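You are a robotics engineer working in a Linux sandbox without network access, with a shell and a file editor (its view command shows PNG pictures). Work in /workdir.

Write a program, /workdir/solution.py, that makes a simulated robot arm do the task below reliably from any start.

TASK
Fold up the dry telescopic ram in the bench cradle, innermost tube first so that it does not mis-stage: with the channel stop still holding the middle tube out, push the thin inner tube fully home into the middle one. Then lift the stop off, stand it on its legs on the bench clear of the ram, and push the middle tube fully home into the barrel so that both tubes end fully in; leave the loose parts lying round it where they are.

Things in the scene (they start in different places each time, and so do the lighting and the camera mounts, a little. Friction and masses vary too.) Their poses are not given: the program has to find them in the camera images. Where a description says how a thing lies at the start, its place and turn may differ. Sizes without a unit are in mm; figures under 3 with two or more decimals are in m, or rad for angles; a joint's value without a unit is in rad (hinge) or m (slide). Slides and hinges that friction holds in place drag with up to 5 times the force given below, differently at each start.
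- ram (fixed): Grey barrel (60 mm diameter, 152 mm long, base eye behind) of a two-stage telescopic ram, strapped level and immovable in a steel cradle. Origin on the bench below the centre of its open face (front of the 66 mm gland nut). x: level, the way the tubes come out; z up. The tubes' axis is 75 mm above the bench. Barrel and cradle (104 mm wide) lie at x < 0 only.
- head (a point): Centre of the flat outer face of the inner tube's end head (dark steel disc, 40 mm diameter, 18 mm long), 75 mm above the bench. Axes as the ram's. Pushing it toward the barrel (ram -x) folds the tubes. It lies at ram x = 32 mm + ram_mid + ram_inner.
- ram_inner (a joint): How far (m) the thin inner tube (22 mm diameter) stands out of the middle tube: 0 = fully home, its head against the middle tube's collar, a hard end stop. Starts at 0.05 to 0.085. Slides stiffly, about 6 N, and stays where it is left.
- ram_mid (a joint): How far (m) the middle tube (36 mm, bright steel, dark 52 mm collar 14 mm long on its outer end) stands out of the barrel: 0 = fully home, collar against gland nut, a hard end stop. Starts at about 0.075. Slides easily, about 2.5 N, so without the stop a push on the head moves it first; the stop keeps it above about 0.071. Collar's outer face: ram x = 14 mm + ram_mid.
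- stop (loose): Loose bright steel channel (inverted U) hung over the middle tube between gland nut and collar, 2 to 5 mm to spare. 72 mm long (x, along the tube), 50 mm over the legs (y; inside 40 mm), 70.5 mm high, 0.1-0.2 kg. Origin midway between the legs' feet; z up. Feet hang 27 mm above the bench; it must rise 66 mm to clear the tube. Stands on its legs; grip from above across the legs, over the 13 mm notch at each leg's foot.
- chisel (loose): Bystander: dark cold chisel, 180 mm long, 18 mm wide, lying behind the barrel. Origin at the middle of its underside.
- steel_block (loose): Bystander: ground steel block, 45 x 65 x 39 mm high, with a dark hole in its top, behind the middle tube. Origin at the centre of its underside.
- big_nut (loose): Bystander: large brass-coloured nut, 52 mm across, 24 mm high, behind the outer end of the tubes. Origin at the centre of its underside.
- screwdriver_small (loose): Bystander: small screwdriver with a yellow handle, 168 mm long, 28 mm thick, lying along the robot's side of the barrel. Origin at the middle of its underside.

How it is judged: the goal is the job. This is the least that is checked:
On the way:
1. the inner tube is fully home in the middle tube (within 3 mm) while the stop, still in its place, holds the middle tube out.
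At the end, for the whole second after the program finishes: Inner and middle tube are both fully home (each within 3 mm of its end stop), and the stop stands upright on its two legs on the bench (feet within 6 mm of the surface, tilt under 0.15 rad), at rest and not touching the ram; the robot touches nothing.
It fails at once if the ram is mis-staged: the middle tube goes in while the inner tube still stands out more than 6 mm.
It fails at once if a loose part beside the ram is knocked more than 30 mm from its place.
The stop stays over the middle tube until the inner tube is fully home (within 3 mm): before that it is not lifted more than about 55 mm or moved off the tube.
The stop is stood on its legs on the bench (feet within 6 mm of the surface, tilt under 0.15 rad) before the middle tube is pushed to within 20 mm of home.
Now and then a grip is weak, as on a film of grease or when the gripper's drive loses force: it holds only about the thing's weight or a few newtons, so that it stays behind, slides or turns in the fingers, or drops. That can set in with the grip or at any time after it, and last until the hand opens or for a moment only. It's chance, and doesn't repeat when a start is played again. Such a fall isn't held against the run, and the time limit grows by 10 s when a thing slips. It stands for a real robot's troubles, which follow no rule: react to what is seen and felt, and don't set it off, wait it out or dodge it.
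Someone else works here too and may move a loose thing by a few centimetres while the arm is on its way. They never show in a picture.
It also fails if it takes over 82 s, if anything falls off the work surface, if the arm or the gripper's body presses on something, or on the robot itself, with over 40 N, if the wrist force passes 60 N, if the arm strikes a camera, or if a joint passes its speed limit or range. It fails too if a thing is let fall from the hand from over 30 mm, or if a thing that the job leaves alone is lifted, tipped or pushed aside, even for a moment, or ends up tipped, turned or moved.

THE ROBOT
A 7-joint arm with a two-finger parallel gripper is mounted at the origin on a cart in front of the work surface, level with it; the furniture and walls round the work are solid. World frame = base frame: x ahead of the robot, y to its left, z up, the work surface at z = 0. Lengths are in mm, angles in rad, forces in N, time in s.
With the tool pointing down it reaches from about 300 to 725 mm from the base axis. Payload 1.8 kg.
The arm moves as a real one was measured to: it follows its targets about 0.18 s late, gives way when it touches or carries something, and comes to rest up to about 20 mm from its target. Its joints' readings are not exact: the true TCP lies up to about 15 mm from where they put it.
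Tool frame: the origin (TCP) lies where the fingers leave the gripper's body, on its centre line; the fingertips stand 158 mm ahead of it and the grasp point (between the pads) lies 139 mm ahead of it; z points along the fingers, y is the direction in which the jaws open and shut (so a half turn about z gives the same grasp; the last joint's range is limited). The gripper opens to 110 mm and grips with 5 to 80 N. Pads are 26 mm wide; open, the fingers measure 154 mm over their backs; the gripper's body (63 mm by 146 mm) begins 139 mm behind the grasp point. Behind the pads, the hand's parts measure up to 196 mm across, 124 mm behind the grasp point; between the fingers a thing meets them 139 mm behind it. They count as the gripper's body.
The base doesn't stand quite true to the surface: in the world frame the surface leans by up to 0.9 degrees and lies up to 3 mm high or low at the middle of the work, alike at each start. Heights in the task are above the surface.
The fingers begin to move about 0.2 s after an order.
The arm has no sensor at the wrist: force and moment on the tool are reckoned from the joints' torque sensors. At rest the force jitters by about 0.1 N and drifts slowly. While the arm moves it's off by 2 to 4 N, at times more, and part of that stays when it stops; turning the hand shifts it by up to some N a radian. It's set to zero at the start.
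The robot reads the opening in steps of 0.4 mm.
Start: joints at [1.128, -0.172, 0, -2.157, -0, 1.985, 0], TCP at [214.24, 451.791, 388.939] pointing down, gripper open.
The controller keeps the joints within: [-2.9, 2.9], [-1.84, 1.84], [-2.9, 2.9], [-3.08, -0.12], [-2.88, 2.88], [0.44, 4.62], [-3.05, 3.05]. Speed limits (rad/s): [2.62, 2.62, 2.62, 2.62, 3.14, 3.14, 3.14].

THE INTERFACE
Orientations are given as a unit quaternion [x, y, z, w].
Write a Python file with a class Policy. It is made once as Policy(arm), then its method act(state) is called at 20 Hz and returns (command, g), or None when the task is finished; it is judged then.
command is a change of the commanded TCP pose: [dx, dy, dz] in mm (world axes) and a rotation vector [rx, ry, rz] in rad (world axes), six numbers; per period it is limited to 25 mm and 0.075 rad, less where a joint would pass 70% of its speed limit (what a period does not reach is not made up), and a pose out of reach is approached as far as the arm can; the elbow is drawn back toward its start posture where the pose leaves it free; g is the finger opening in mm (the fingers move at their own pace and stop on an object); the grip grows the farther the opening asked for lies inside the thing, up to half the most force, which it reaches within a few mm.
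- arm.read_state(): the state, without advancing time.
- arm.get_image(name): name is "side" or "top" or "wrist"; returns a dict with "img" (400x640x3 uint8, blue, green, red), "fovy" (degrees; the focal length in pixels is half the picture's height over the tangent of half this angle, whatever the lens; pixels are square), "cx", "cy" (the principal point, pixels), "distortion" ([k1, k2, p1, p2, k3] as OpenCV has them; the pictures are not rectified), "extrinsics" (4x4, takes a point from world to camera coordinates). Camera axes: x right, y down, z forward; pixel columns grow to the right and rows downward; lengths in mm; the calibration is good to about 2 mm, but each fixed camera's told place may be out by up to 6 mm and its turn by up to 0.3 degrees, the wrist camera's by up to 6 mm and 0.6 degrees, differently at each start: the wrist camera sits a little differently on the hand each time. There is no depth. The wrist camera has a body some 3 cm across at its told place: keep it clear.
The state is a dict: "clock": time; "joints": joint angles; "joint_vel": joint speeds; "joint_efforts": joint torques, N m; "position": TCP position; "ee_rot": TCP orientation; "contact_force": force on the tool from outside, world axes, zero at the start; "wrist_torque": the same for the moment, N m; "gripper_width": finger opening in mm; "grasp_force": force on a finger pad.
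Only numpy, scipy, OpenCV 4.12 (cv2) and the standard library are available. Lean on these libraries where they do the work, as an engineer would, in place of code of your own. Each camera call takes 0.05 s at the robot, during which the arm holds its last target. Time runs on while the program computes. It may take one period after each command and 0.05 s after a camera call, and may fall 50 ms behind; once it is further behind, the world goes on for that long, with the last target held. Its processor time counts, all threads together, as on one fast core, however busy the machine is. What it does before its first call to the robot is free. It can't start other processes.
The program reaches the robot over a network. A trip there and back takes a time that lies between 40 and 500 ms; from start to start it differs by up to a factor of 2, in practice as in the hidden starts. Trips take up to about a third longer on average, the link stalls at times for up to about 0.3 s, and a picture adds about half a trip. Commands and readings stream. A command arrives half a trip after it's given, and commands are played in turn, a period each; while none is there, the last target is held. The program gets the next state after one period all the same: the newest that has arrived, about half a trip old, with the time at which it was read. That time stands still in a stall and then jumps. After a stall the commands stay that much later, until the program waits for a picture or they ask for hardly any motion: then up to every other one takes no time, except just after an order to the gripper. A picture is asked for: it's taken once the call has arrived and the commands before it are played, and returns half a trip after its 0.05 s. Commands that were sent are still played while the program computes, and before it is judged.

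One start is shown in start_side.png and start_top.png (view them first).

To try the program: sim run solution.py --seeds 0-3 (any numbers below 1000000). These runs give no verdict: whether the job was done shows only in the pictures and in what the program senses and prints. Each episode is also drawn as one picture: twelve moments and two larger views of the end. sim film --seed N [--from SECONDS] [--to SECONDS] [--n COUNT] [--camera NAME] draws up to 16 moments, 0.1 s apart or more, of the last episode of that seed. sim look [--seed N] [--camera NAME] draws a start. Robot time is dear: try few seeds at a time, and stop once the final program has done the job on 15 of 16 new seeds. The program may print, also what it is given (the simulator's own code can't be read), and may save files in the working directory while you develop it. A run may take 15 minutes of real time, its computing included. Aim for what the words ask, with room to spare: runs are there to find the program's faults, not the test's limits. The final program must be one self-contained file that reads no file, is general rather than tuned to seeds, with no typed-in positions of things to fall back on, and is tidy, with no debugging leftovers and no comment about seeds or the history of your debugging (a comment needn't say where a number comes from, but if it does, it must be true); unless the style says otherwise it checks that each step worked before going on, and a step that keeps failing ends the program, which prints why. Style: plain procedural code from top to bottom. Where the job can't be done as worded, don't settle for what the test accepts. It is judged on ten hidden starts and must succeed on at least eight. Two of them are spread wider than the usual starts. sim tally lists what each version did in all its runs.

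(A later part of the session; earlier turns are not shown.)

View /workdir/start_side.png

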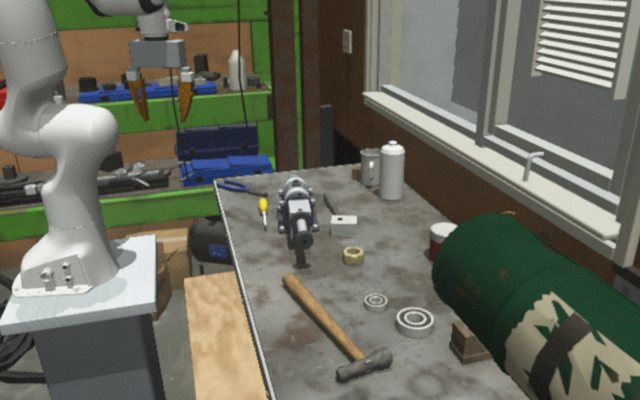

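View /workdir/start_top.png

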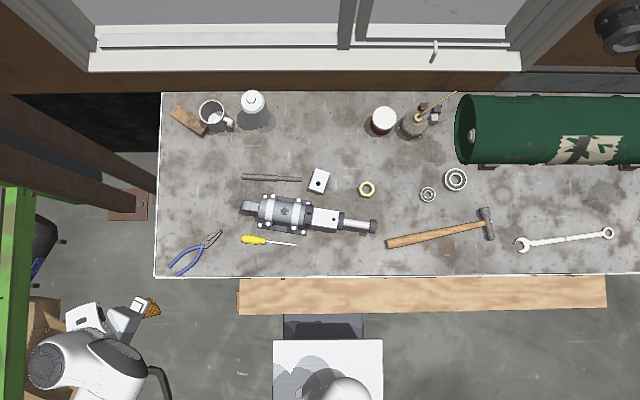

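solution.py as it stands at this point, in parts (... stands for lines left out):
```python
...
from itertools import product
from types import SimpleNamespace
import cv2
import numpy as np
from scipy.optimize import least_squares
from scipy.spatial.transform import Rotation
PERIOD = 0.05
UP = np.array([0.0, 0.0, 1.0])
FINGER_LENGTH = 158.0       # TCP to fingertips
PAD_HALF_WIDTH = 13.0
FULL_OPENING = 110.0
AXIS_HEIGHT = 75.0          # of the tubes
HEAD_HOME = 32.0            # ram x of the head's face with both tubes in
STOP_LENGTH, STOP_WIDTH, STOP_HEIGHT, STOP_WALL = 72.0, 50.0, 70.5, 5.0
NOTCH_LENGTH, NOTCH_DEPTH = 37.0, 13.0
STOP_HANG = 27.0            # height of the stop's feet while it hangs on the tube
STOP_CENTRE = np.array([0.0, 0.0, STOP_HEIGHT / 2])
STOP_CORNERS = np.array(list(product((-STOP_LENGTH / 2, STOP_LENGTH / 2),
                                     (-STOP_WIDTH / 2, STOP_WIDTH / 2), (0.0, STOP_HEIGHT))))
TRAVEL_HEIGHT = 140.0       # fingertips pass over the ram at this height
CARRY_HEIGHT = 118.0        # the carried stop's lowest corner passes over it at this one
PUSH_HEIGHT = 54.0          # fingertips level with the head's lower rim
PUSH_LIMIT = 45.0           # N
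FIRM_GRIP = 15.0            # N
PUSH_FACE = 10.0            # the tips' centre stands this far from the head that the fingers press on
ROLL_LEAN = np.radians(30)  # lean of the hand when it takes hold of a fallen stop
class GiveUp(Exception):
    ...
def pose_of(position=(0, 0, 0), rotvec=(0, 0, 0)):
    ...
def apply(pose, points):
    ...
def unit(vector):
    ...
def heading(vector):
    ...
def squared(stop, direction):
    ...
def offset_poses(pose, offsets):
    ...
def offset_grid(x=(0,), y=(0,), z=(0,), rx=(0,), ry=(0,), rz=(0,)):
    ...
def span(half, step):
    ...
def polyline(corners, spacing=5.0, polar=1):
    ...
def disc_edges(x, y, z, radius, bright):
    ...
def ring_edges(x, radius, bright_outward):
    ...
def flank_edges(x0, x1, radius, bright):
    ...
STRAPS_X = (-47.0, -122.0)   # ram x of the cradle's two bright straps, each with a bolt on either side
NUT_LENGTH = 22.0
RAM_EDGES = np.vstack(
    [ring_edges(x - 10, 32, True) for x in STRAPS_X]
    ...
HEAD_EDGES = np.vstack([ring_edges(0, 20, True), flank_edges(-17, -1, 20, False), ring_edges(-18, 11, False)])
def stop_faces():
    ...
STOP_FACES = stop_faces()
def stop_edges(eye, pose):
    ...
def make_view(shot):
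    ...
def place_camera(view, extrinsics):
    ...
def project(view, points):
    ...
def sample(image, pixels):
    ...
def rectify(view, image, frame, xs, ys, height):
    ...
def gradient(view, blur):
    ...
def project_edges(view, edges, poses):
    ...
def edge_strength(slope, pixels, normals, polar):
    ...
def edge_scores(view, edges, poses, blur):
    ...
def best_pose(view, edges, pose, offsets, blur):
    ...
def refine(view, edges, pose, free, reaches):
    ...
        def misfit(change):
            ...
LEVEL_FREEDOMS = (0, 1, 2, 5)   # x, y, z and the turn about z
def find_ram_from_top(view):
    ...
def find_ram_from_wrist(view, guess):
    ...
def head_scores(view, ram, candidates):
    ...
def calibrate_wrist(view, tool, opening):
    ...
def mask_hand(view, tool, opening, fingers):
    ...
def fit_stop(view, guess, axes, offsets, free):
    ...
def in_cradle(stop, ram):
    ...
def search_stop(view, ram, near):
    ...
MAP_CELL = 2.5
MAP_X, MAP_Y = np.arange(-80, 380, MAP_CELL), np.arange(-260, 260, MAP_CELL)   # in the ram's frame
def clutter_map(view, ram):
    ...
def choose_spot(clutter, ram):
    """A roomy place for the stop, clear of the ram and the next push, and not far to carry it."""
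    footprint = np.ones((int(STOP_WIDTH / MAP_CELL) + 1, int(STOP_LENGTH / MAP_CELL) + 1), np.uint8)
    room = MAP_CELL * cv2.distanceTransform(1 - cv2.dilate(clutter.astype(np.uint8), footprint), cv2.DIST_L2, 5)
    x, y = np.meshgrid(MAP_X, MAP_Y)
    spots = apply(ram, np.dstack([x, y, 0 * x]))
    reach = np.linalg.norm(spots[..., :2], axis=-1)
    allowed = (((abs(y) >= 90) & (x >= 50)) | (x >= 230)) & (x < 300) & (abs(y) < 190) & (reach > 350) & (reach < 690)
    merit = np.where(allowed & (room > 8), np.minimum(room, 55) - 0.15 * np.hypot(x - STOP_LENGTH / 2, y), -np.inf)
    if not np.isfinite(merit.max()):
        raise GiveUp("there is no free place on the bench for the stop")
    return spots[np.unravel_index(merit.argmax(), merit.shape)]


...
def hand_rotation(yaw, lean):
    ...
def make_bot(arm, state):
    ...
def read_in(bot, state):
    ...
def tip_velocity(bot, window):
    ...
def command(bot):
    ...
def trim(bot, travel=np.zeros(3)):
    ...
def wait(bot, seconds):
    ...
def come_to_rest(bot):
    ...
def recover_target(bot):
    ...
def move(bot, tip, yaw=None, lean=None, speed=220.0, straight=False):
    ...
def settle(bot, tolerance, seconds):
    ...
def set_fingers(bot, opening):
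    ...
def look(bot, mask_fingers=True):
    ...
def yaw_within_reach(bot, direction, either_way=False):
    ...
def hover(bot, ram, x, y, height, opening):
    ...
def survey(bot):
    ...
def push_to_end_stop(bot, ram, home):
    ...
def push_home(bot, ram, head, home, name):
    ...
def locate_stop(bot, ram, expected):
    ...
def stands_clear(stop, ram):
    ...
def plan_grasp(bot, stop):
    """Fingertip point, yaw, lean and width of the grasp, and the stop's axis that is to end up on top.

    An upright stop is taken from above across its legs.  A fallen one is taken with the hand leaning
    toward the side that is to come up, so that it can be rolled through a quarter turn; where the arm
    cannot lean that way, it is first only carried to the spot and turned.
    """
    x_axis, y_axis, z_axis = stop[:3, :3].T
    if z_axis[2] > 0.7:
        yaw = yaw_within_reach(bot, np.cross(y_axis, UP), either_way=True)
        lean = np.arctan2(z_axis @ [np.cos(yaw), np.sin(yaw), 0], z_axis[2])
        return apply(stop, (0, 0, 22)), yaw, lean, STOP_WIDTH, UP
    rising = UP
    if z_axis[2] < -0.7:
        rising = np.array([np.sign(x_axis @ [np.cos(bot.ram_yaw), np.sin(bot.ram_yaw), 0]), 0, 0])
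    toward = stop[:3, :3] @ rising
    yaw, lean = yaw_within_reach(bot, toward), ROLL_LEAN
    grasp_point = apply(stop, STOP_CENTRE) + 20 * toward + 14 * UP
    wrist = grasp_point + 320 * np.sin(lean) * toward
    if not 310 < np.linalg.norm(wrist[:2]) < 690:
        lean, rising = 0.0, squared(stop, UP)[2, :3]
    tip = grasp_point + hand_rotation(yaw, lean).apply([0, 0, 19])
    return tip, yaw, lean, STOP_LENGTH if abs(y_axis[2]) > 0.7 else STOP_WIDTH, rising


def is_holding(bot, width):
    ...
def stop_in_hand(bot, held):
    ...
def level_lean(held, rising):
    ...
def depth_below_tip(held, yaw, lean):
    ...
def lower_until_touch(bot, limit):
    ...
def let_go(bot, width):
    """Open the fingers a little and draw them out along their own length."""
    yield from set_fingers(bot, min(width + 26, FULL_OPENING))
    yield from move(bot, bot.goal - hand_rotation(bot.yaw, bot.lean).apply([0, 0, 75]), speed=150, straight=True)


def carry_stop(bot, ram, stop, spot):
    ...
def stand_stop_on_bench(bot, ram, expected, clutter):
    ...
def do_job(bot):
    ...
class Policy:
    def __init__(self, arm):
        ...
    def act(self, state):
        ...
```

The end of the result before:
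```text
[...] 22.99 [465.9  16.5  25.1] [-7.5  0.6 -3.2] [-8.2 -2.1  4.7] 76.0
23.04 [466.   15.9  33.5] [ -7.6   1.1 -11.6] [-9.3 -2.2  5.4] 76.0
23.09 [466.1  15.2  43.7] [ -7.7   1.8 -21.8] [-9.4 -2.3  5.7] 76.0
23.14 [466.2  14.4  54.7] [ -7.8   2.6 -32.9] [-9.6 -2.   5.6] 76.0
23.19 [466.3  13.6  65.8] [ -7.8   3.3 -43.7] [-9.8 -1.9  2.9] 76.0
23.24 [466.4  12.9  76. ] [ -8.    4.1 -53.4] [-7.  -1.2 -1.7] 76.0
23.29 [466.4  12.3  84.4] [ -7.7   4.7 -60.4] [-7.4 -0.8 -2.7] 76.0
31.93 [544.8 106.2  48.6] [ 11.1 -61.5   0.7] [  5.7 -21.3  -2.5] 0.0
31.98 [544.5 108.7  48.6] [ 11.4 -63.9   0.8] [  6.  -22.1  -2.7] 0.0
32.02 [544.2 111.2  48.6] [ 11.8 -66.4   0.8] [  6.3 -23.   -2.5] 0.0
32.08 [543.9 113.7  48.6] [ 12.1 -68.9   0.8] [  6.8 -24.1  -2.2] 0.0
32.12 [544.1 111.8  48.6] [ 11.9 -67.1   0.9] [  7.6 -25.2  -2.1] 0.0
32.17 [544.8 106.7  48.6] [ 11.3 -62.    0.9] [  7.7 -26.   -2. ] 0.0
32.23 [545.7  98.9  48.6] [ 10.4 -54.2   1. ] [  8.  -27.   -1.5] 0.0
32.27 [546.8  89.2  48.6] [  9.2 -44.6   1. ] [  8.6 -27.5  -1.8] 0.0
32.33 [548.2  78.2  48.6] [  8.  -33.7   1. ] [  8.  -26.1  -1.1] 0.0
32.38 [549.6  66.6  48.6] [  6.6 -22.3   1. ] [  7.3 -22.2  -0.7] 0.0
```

```bash
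cd /workdir; python3 - <<'E'
s=open('solution.py').read()
def sub(a,b):
    global s
    assert s.count(a)==1,(a,s.count(a))
    s=s.replace(a,b)
sub('''    allowed = (((abs(y) >= 90) & (x >= 50)) | (x >= 230)) & (x < 300) & (abs(y) < 190) & (reach > 350) & (reach < 690)
''','''    off_ram = ((abs(y) >= 105) & (x >= 50)) | (x >= 230)        # with room for the fingers' backs
    allowed = off_ram & (x < 300) & (abs(y) < 190) & (reach > 350) & (reach < 690)
''')
sub("width + 26","width + 22");sub("(0, 0, 22)","(0, 0, 26)")
open('solution.py','w').write(s)
E
cat solution.py tail.py > dev.py; cat > mx.py <<'E'
import pickle,sys,numpy as np
np.set_printoptions(precision=1,suppress=True)
for f in sys.argv[1:]:
    L,I=pickle.load(open(f,'rb'));s=max((s for s in L if s['g']>60),key=lambda s:np.linalg.norm(s['contact_force']));print(f,s['clock'],s['contact_force'],s['g'])
E
(sim run dev.py --seeds 202; sim run dev.py --seeds 111) | tee o.txt | grep -v hand; python3 mx.py $(grep -o 'd/r[0-9]*.pk' o.txt) d/r01[2-7].pk
```

```text
seed 202: ran (37.05 s, 0.42 s of it while the program computed)
  peaks (forces smoothed over 0.04 s; joint_speed as a share of its limit): {'wrist_N': 27.12, 'joint_speed': 0.32}
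  printed:
      3.3 ram found at x = 547, y = 84, its head 179 mm out
     10.4 push ended -1.4 mm from home at 25 N, after sliding at 12 N
     13.0   grasp (array([550.05495118,  49.23330033,  51.65752081]), np.float64(1.6962573983748608), np.float64(0.0), 50.0, array([0., 0., 1.]))
     25.9 the stop stands on the bench at ram x = 57, y = -100
     32.3 push ended -2.0 mm from home at 24 N, after sliding at 11 N
     35.5 the stop stands on the bench at ram x = 57, y = -100
     35.5 done: both tubes are home and the stop stands on the bench
     35.5 d/r023.pk
seed 202 drawn, picture: /workdir/pics/film_28_202.png
1 run
seed 111: ran (38.08 s, 0.41 s of it while the program computed)
  peaks (forces smoothed over 0.04 s; joint_speed as a share of its limit): {'wrist_N': 32.36, 'joint_speed': 0.32}
  printed:
      3.3 ram found at x = 492, y = 62, its head 166 mm out
      9.9 push ended -0.0 mm from home at 29 N, after sliding at 15 N
     12.9   grasp (array([493.7274036 ,  26.70407102,  51.64859124]), np.float64(1.684586093530662), np.float64(0.0), 50.0, array([0., 0., 1.]))
     26.1 the stop stands on the bench at ram x = 230, y = 5
     32.8 push ended -0.7 mm from home at 27 N, after sliding at 14 N
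     36.6 the stop stands on the bench at ram x = 230, y = 6
     36.6 done: both tubes are home and the stop stands on the bench
     36.6 d/r024.pk
seed 111 drawn, picture: /workdir/pics/film_29_111.png
1 run
d/r023.pk 22.8 [-4.3  1.2  5.6] 72.0
d/r024.pk 22.8583 [-0.6  1.2  5.9] 72.0
d/r012.pk 23.0417 [-15.    1.6  15.6] 76.0
d/r013.pk 22.7583 [-26.9  -0.3  37.9] 76.0
d/r014.pk 25.2583 [-6.3  2.2  1.2] 76.0
d/r015.pk 31.3833 [-13.7   3.6  18.3] 76.0
d/r016.pk 21.7167 [-14.3  -2.1  14.6] 76.0
d/r017.pk 23.3833 [-5.8 -0.5  8.5] 76.0
```

View /workdir/pics/film_29_111.png

```bash
cd /workdir; sim run solution.py --seeds 300-307 | tee f1.txt | grep -v printed
```

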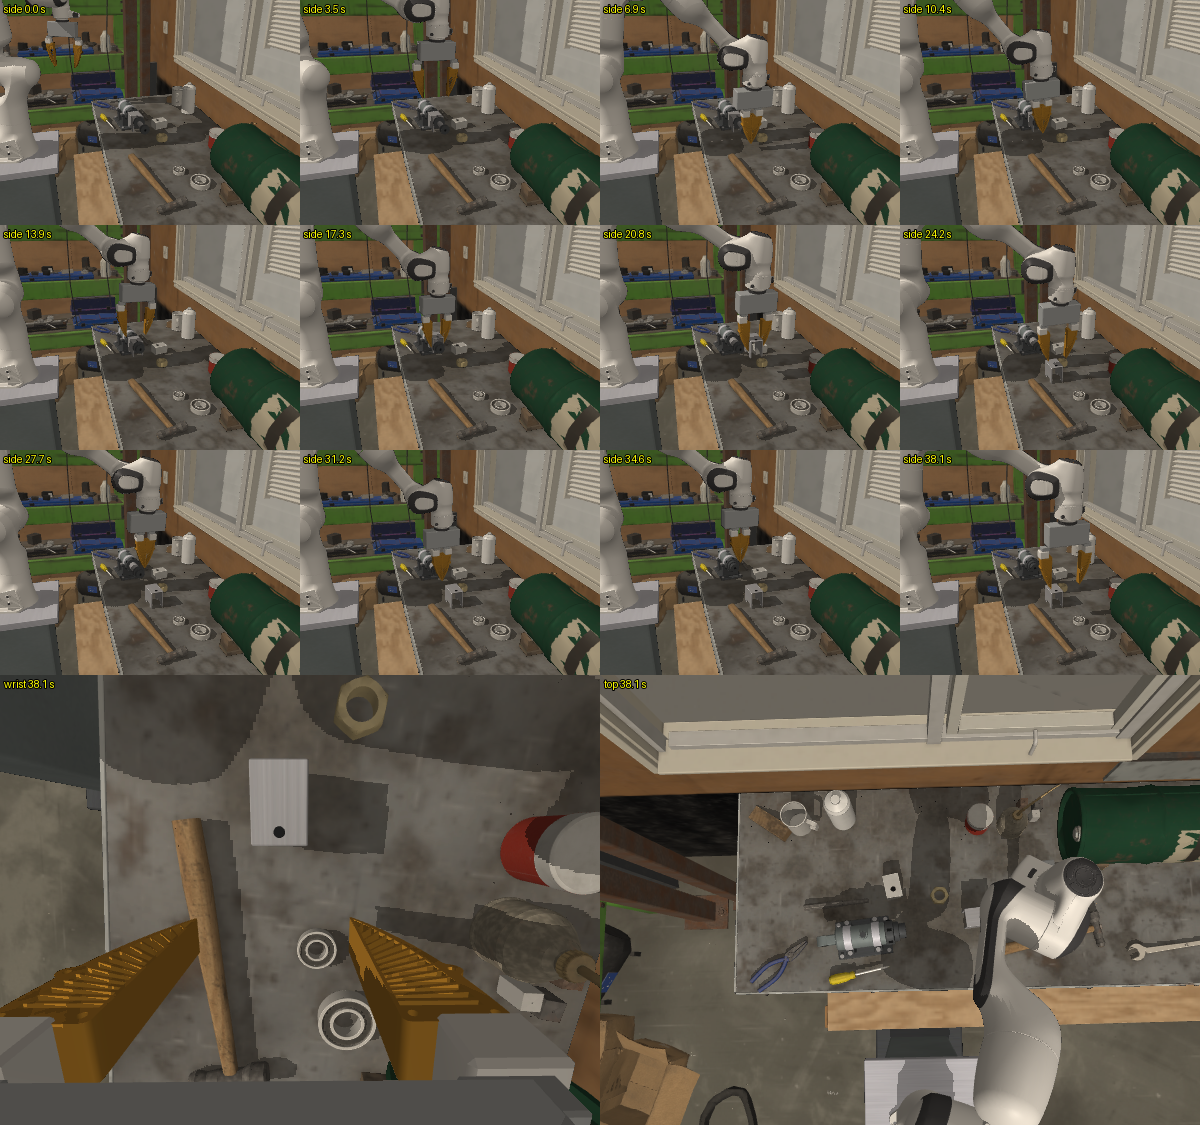

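```text
seed 300: ran (38.25 s, 0.33 s of it while the program computed)
  peaks (forces smoothed over 0.04 s; joint_speed as a share of its limit): {'wrist_N': 31.48, 'joint_speed': 0.27}
    ram found at x = 546, y = 8, its head 194 mm out
    push ended -0.8 mm from home at 28 N, after sliding at 15 N
    the stop stands on the bench at ram x = 62, y = -99
    push ended -0.9 mm from home at 29 N, after sliding at 16 N
    the stop stands on the bench at ram x = 63, y = -99
    done: both tubes are home and the stop stands on the bench
seed 301: ran (37.54 s, 0.32 s of it while the program computed)
  peaks (forces smoothed over 0.04 s; joint_speed as a share of its limit): {'wrist_N': 33.14, 'joint_speed': 0.34}
    ram found at x = 523, y = -6, its head 193 mm out
    push ended -0.4 mm from home at 30 N, after sliding at 17 N
    the stop stands on the bench at ram x = 60, y = -105
    push ended -1.5 mm from home at 26 N, after sliding at 12 N
    the stop stands on the bench at ram x = 60, y = -104
    done: both tubes are home and the stop stands on the bench
seed 302: ran (38.54 s, 0.33 s of it while the program computed)
  peaks (forces smoothed over 0.04 s; joint_speed as a share of its limit): {'wrist_N': 29.68, 'joint_speed': 0.3}
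    ram found at x = 539, y = 43, its head 165 mm out
    push ended -1.4 mm from home at 28 N, after sliding at 15 N
    the stop stands on the bench at ram x = 52, y = -100
    push ended -2.0 mm from home at 23 N, after sliding at 6 N
    the stop stands on the bench at ram x = 52, y = -100
    done: both tubes are home and the stop stands on the bench
seed 303: ran (37.91 s, 0.46 s of it while the program computed)
  peaks (forces smoothed over 0.04 s; joint_speed as a share of its limit): {'wrist_N': 29.8, 'joint_speed': 0.29}
    ram found at x = 589, y = 148, its head 166 mm out
    push ended +0.7 mm from home at 29 N, after sliding at 15 N
    the stop stands on the bench at ram x = 51, y = -101
    push ended +0.7 mm from home at 27 N, after sliding at 14 N
    the stop stands on the bench at ram x = 51, y = -101
    done: both tubes are home and the stop stands on the bench
seed 304: ran (38.52 s, 0.43 s of it while the program computed)
  peaks (forces smoothed over 0.04 s; joint_speed as a share of its limit): {'wrist_N': 37.62, 'joint_speed': 0.34}
    ram found at x = 500, y = -23, its head 170 mm out
    push ended -1.1 mm from home at 30 N, after sliding at 17 N
    the stop stands on the bench at ram x = 62, y = -103
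    push ended -2.1 mm from home at 31 N, after sliding at 18 N
    the stop stands on the bench at ram x = 62, y = -103
    done: both tubes are home and the stop stands on the bench
seed 305: ran (42.96 s, 0.33 s of it while the program computed)
  peaks (forces smoothed over 0.04 s; joint_speed as a share of its limit): {'wrist_N': 29.23, 'joint_speed': 0.3}
    ram found at x = 586, y = 23, its head 178 mm out
    push ended -1.1 mm from home at 29 N, after sliding at 16 N
    no firm hold on the stop: 50 mm, 6 N
    the stop stands on the bench at ram x = 50, y = -101
    push ended -2.4 mm from home at 25 N, after sliding at 11 N
    the stop stands on the bench at ram x = 50, y = -102
    done: both tubes are home and the stop stands on the bench
seed 306: ran (37.77 s, 0.35 s of it while the program computed)
  peaks (forces smoothed over 0.04 s; joint_speed as a share of its limit): {'wrist_N': 30.45, 'joint_speed': 0.34}
    ram found at x = 562, y = 51, its head 197 mm out
    push ended -0.9 mm from home at 29 N, after sliding at 15 N
    the stop stands on the bench at ram x = 65, y = -101
    push ended -1.7 mm from home at 25 N, after sliding at 12 N
    the stop stands on the bench at ram x = 66, y = -101
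    done: both tubes are home and the stop stands on the bench
seed 307: ran (37.42 s, 0.35 s of it while the program computed)
  peaks (forces smoothed over 0.04 s; joint_speed as a share of its limit): {'wrist_N': 30.86, 'joint_speed': 0.32}
    ram found at x = 537, y = 54, its head 198 mm out
    push ended -0.4 mm from home at 29 N, after sliding at 15 N
    the stop stands on the bench at ram x = 54, y = -103
    push ended -1.1 mm from home at 25 N, after sliding at 12 N
    the stop stands on the bench at ram x = 55, y = -104
    done: both tubes are home and the stop stands on the bench
seed 300 drawn, picture: /workdir/pics/film_37_300.png
seed 301 drawn, picture: /workdir/pics/film_37_301.png
seed 302 drawn, picture: /workdir/pics/film_37_302.png
seed 303 drawn, picture: /workdir/pics/film_37_303.png
seed 304 drawn, picture: /workdir/pics/film_37_304.png
seed 305 drawn, picture: /workdir/pics/film_37_305.png
seed 306 drawn, picture: /workdir/pics/film_37_306.png
seed 307 drawn, picture: /workdir/pics/film_37_307.png
8 run
```

```bash
cd /workdir; sim run solution.py --seeds 308-315 | tee f2.txt | grep -v -e printed -e drawn; python3 - <<'E'
import cv2,glob,numpy as np
W=[]
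for s in range(300,316):
    i=cv2.imread(glob.glob(f'pics/film_*_{s}.png')[0]);w=i[675:1000,120:600].copy();cv2.putText(w,str(s),(5,25),0,.8,(0,255,255),2);W.append(w)
cv2.imwrite('m.png',np.vstack([np.hstack(W[i:i+4]) for i in range(0,16,4)]))
E
sim tally | tail -8
```

View /workdir/m.png

```text
seed 308: ran (37.01 s, 0.33 s of it while the program computed)
  peaks (forces smoothed over 0.04 s; joint_speed as a share of its limit): {'wrist_N': 31.96, 'joint_speed': 0.29}
    ram found at x = 502, y = 39, its head 175 mm out
    push ended +0.5 mm from home at 29 N, after sliding at 15 N
    the stop stands on the bench at ram x = 238, y = 35
    push ended -0.3 mm from home at 27 N, after sliding at 13 N
    the stop stands on the bench at ram x = 238, y = 35
    done: both tubes are home and the stop stands on the bench
seed 309: ran (36.74 s, 0.34 s of it while the program computed)
  peaks (forces smoothed over 0.04 s; joint_speed as a share of its limit): {'wrist_N': 32.65, 'joint_speed': 0.3}
    ram found at x = 493, y = -48, its head 178 mm out
    push ended -2.0 mm from home at 26 N, after sliding at 12 N
    the stop stands on the bench at ram x = 70, y = -104
    push ended -2.9 mm from home at 32 N, after sliding at 18 N
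    the stop stands on the bench at ram x = 70, y = -104
    done: both tubes are home and the stop stands on the bench
seed 310: ran (38.16 s, 0.34 s of it while the program computed)
  peaks (forces smoothed over 0.04 s; joint_speed as a share of its limit): {'wrist_N': 31.5, 'joint_speed': 0.3}
    ram found at x = 584, y = 145, its head 193 mm out
    push ended -0.2 mm from home at 28 N, after sliding at 14 N
    the stop stands on the bench at ram x = 58, y = -101
    push ended -0.2 mm from home at 26 N, after sliding at 13 N
    the stop stands on the bench at ram x = 59, y = -101
    done: both tubes are home and the stop stands on the bench
seed 311: ran (39.08 s, 0.32 s of it while the program computed)
  peaks (forces smoothed over 0.04 s; joint_speed as a share of its limit): {'wrist_N': 30.08, 'joint_speed': 0.34}
    ram found at x = 642, y = 89, its head 184 mm out
    push ended -0.2 mm from home at 27 N, after sliding at 13 N
    the stop stands on the bench at ram x = 58, y = -103
    push ended -1.1 mm from home at 28 N, after sliding at 15 N
    the stop stands on the bench at ram x = 58, y = -103
    done: both tubes are home and the stop stands on the bench
seed 312: ran (43.63 s, 0.35 s of it while the program computed)
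  peaks (forces smoothed over 0.04 s; joint_speed as a share of its limit): {'wrist_N': 34.41, 'joint_speed': 0.44}
    ram found at x = 493, y = 6, its head 169 mm out
    push ended +0.7 mm from home at 28 N, after sliding at 14 N
    no firm hold on the stop: 50 mm, 5 N
    the stop stands on the bench at ram x = 110, y = 190
    push ended -0.5 mm from home at 24 N, after sliding at 11 N
    the stop stands on the bench at ram x = 110, y = 190
    done: both tubes are home and the stop stands on the bench
seed 313: ran (36.35 s, 0.34 s of it while the program computed)
  peaks (forces smoothed over 0.04 s; joint_speed as a share of its limit): {'wrist_N': 31.78, 'joint_speed': 0.31}
    ram found at x = 605, y = 215, its head 175 mm out
    push ended +0.4 mm from home at 30 N, after sliding at 17 N
    the stop stands on the bench at ram x = 49, y = -104
    push ended -0.9 mm from home at 22 N, after sliding at 9 N
    the stop stands on the bench at ram x = 50, y = -103
    done: both tubes are home and the stop stands on the bench
seed 314: ran (38.18 s, 0.35 s of it while the program computed)
  peaks (forces smoothed over 0.04 s; joint_speed as a share of its limit): {'wrist_N': 30.35, 'joint_speed': 0.34}
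    ram found at x = 655, y = 55, its head 173 mm out
    push ended -0.2 mm from home at 29 N, after sliding at 15 N
    the stop stands on the bench at ram x = 62, y = -102
    push ended -1.1 mm from home at 23 N, after sliding at 9 N
    the stop stands on the bench at ram x = 62, y = -102
    done: both tubes are home and the stop stands on the bench
seed 315: ran (57.51 s, 0.36 s of it while the program computed)
  peaks (forces smoothed over 0.04 s; joint_speed as a share of its limit): {'wrist_N': 31.27, 'joint_speed': 0.28}
    ram found at x = 538, y = -13, its head 181 mm out
    push ended -1.4 mm from home at 27 N, after sliding at 14 N
    no firm hold on the stop: 50 mm, 5 N
    no firm hold on the stop: 50 mm, 4 N
    no firm hold on the stop: 50 mm, 13 N
    the stop stands on the bench at ram x = 61, y = -99
    push ended -2.3 mm from home at 23 N, after sliding at 7 N
    the stop stands on the bench at ram x = 61, y = -100
    done: both tubes are home and the stop stands on the bench
8 run
version 8, drop.py: 1 runs, on seeds 14; peak wrist force 31 N, highest fall 18 mm, largest shift of a thing to be left alone 0 mm
version 9, drop.py: 1 runs, on seeds 15; peak wrist force 32 N, highest fall 92 mm, largest shift of a thing to be left alone 0 mm
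version 10, drop.py: 1 runs, on seeds 16; peak wrist force 30 N, highest fall 91 mm, largest shift of a thing to be left alone 0 mm
version 11, roll.py: 1 runs, on seeds 17; peak wrist force 30 N, highest fall 1 mm, largest shift of a thing to be left alone 0 mm
version 12, solution.py: 4 runs, on seeds 200-203; peak wrist force 41 N, highest fall 0 mm, largest shift of a thing to be left alone 0 mm
version 13, dev.py: 1 runs, on seeds 202; peak wrist force 37 N, highest fall 0 mm, largest shift of a thing to be left alone 0 mm
version 14, dev.py: 2 runs, on seeds 111,202; peak wrist force 32 N, highest fall 0 mm, largest shift of a thing to be left alone 0 mm
version 15, solution.py as it stands: 16 runs, on seeds 300-315; peak wrist force 38 N, highest fall 0 mm, largest shift of a thing to be left alone 0 mm
```

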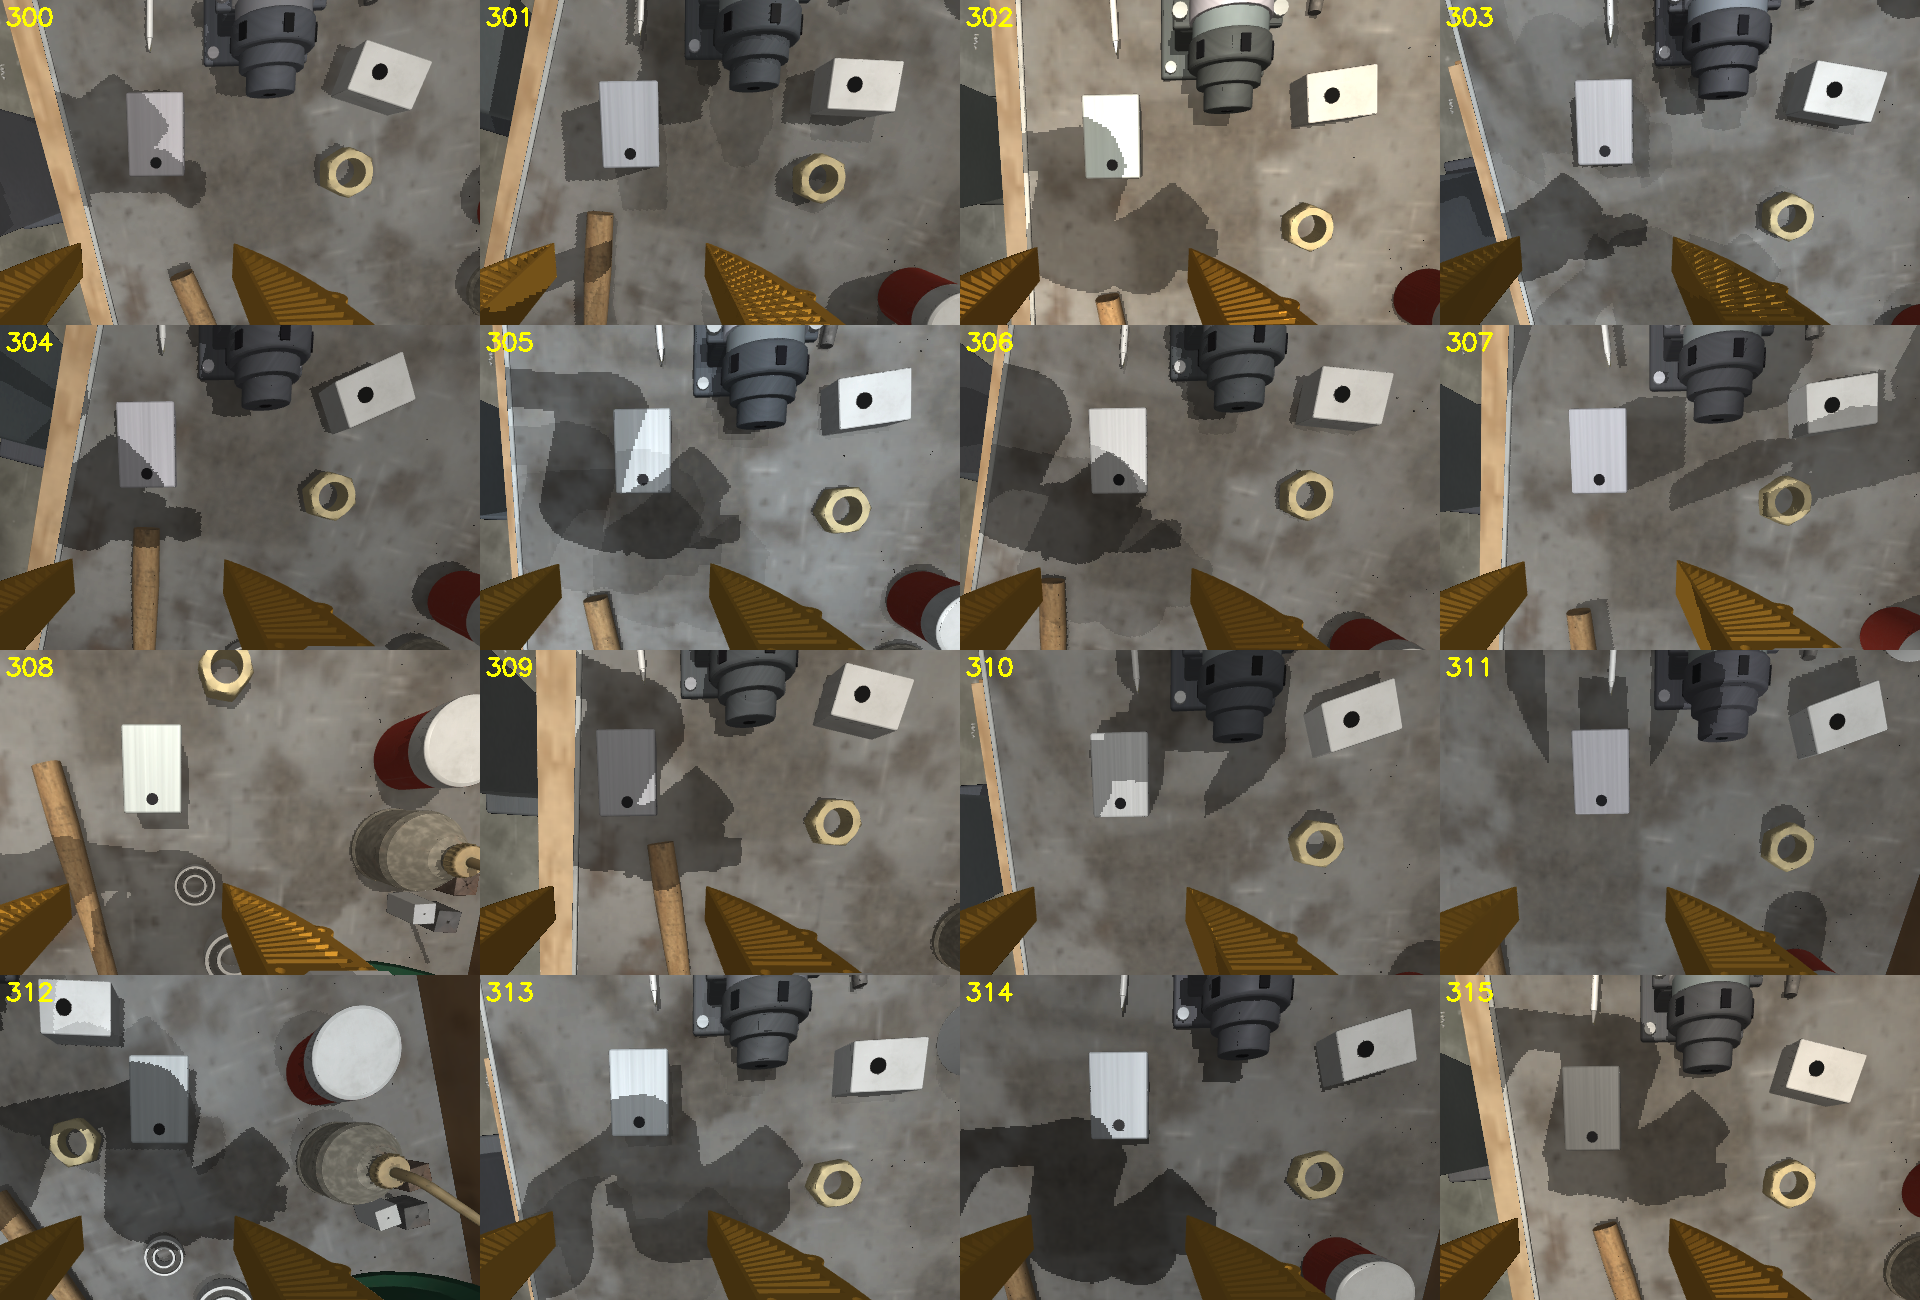

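```bash
cd /workdir; python3 - <<'E'
import cv2,glob,numpy as np
W=[cv2.resize(cv2.imread(glob.glob(f'pics/film_*_{s}.png')[0])[830:1010,780:1040],None,fx=3,fy=3,interpolation=cv2.INTER_CUBIC) for s in(308,312)]
cv2.imwrite('m.png',np.hstack(W))
E
sim tally; grep -n -i -e seed -e debug -e 'open(' solution.py; wc -l solution.py
```

View /workdir/m.png

```text
versions 1-3: 4 runs
version 4, dev.py: 4 runs, on seeds 1-4; peak wrist force 37 N, highest fall 5 mm, largest shift of a thing to be left alone 0 mm
version 5, dev.py: 1 runs, on seeds 3; peak wrist force 32 N, highest fall 0 mm, largest shift of a thing to be left alone 0 mm
version 6, drop.py: 3 runs, on seeds 5-7; peak wrist force 33 N, highest fall 369 mm, largest shift of a thing to be left alone 0 mm
version 7, dev.py: 6 runs, on seeds 8-13; peak wrist force 33 N, highest fall 0 mm, largest shift of a thing to be left alone 0 mm
version 8, drop.py: 1 runs, on seeds 14; peak wrist force 31 N, highest fall 18 mm, largest shift of a thing to be left alone 0 mm
version 9, drop.py: 1 runs, on seeds 15; peak wrist force 32 N, highest fall 92 mm, largest shift of a thing to be left alone 0 mm
version 10, drop.py: 1 runs, on seeds 16; peak wrist force 30 N, highest fall 91 mm, largest shift of a thing to be left alone 0 mm
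version 11, roll.py: 1 runs, on seeds 17; peak wrist force 30 N, highest fall 1 mm, largest shift of a thing to be left alone 0 mm
version 12, solution.py: 4 runs, on seeds 200-203; peak wrist force 41 N, highest fall 0 mm, largest shift of a thing to be left alone 0 mm
version 13, dev.py: 1 runs, on seeds 202; peak wrist force 37 N, highest fall 0 mm, largest shift of a thing to be left alone 0 mm
version 14, dev.py: 2 runs, on seeds 111,202; peak wrist force 32 N, highest fall 0 mm, largest shift of a thing to be left alone 0 mm
version 15, solution.py as it stands: 16 runs, on seeds 300-315; peak wrist force 38 N, highest fall 0 mm, largest shift of a thing to be left alone 0 mm
852 solution.py
```

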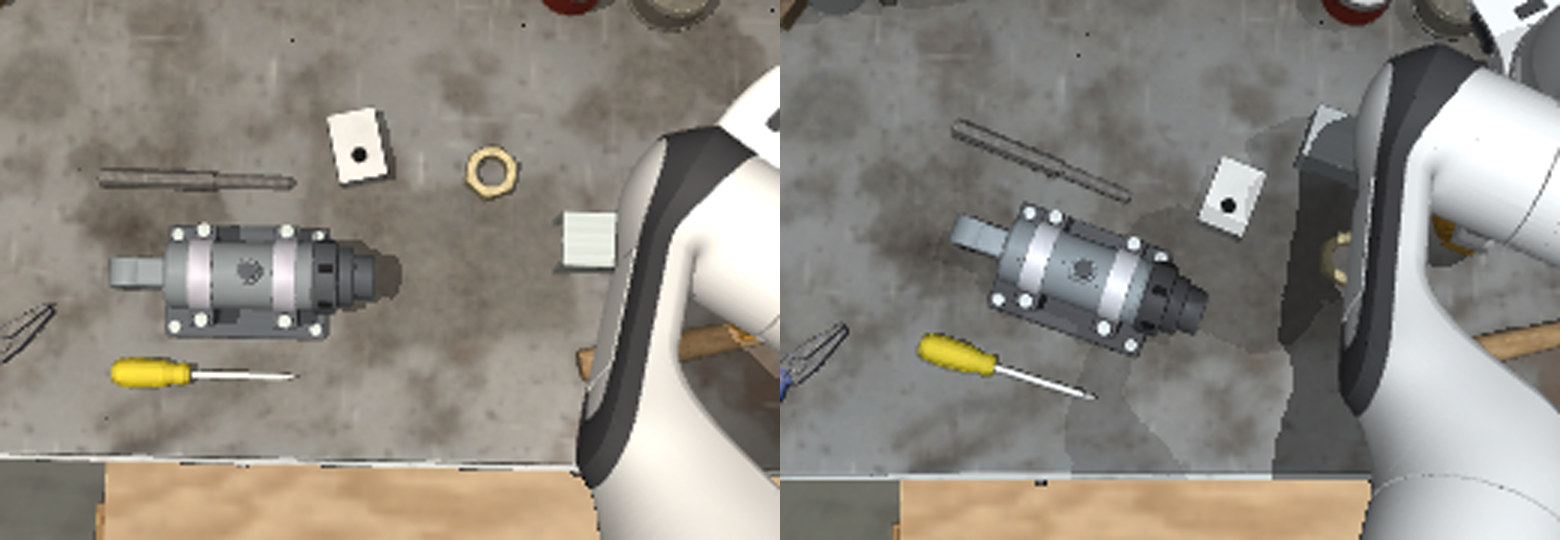

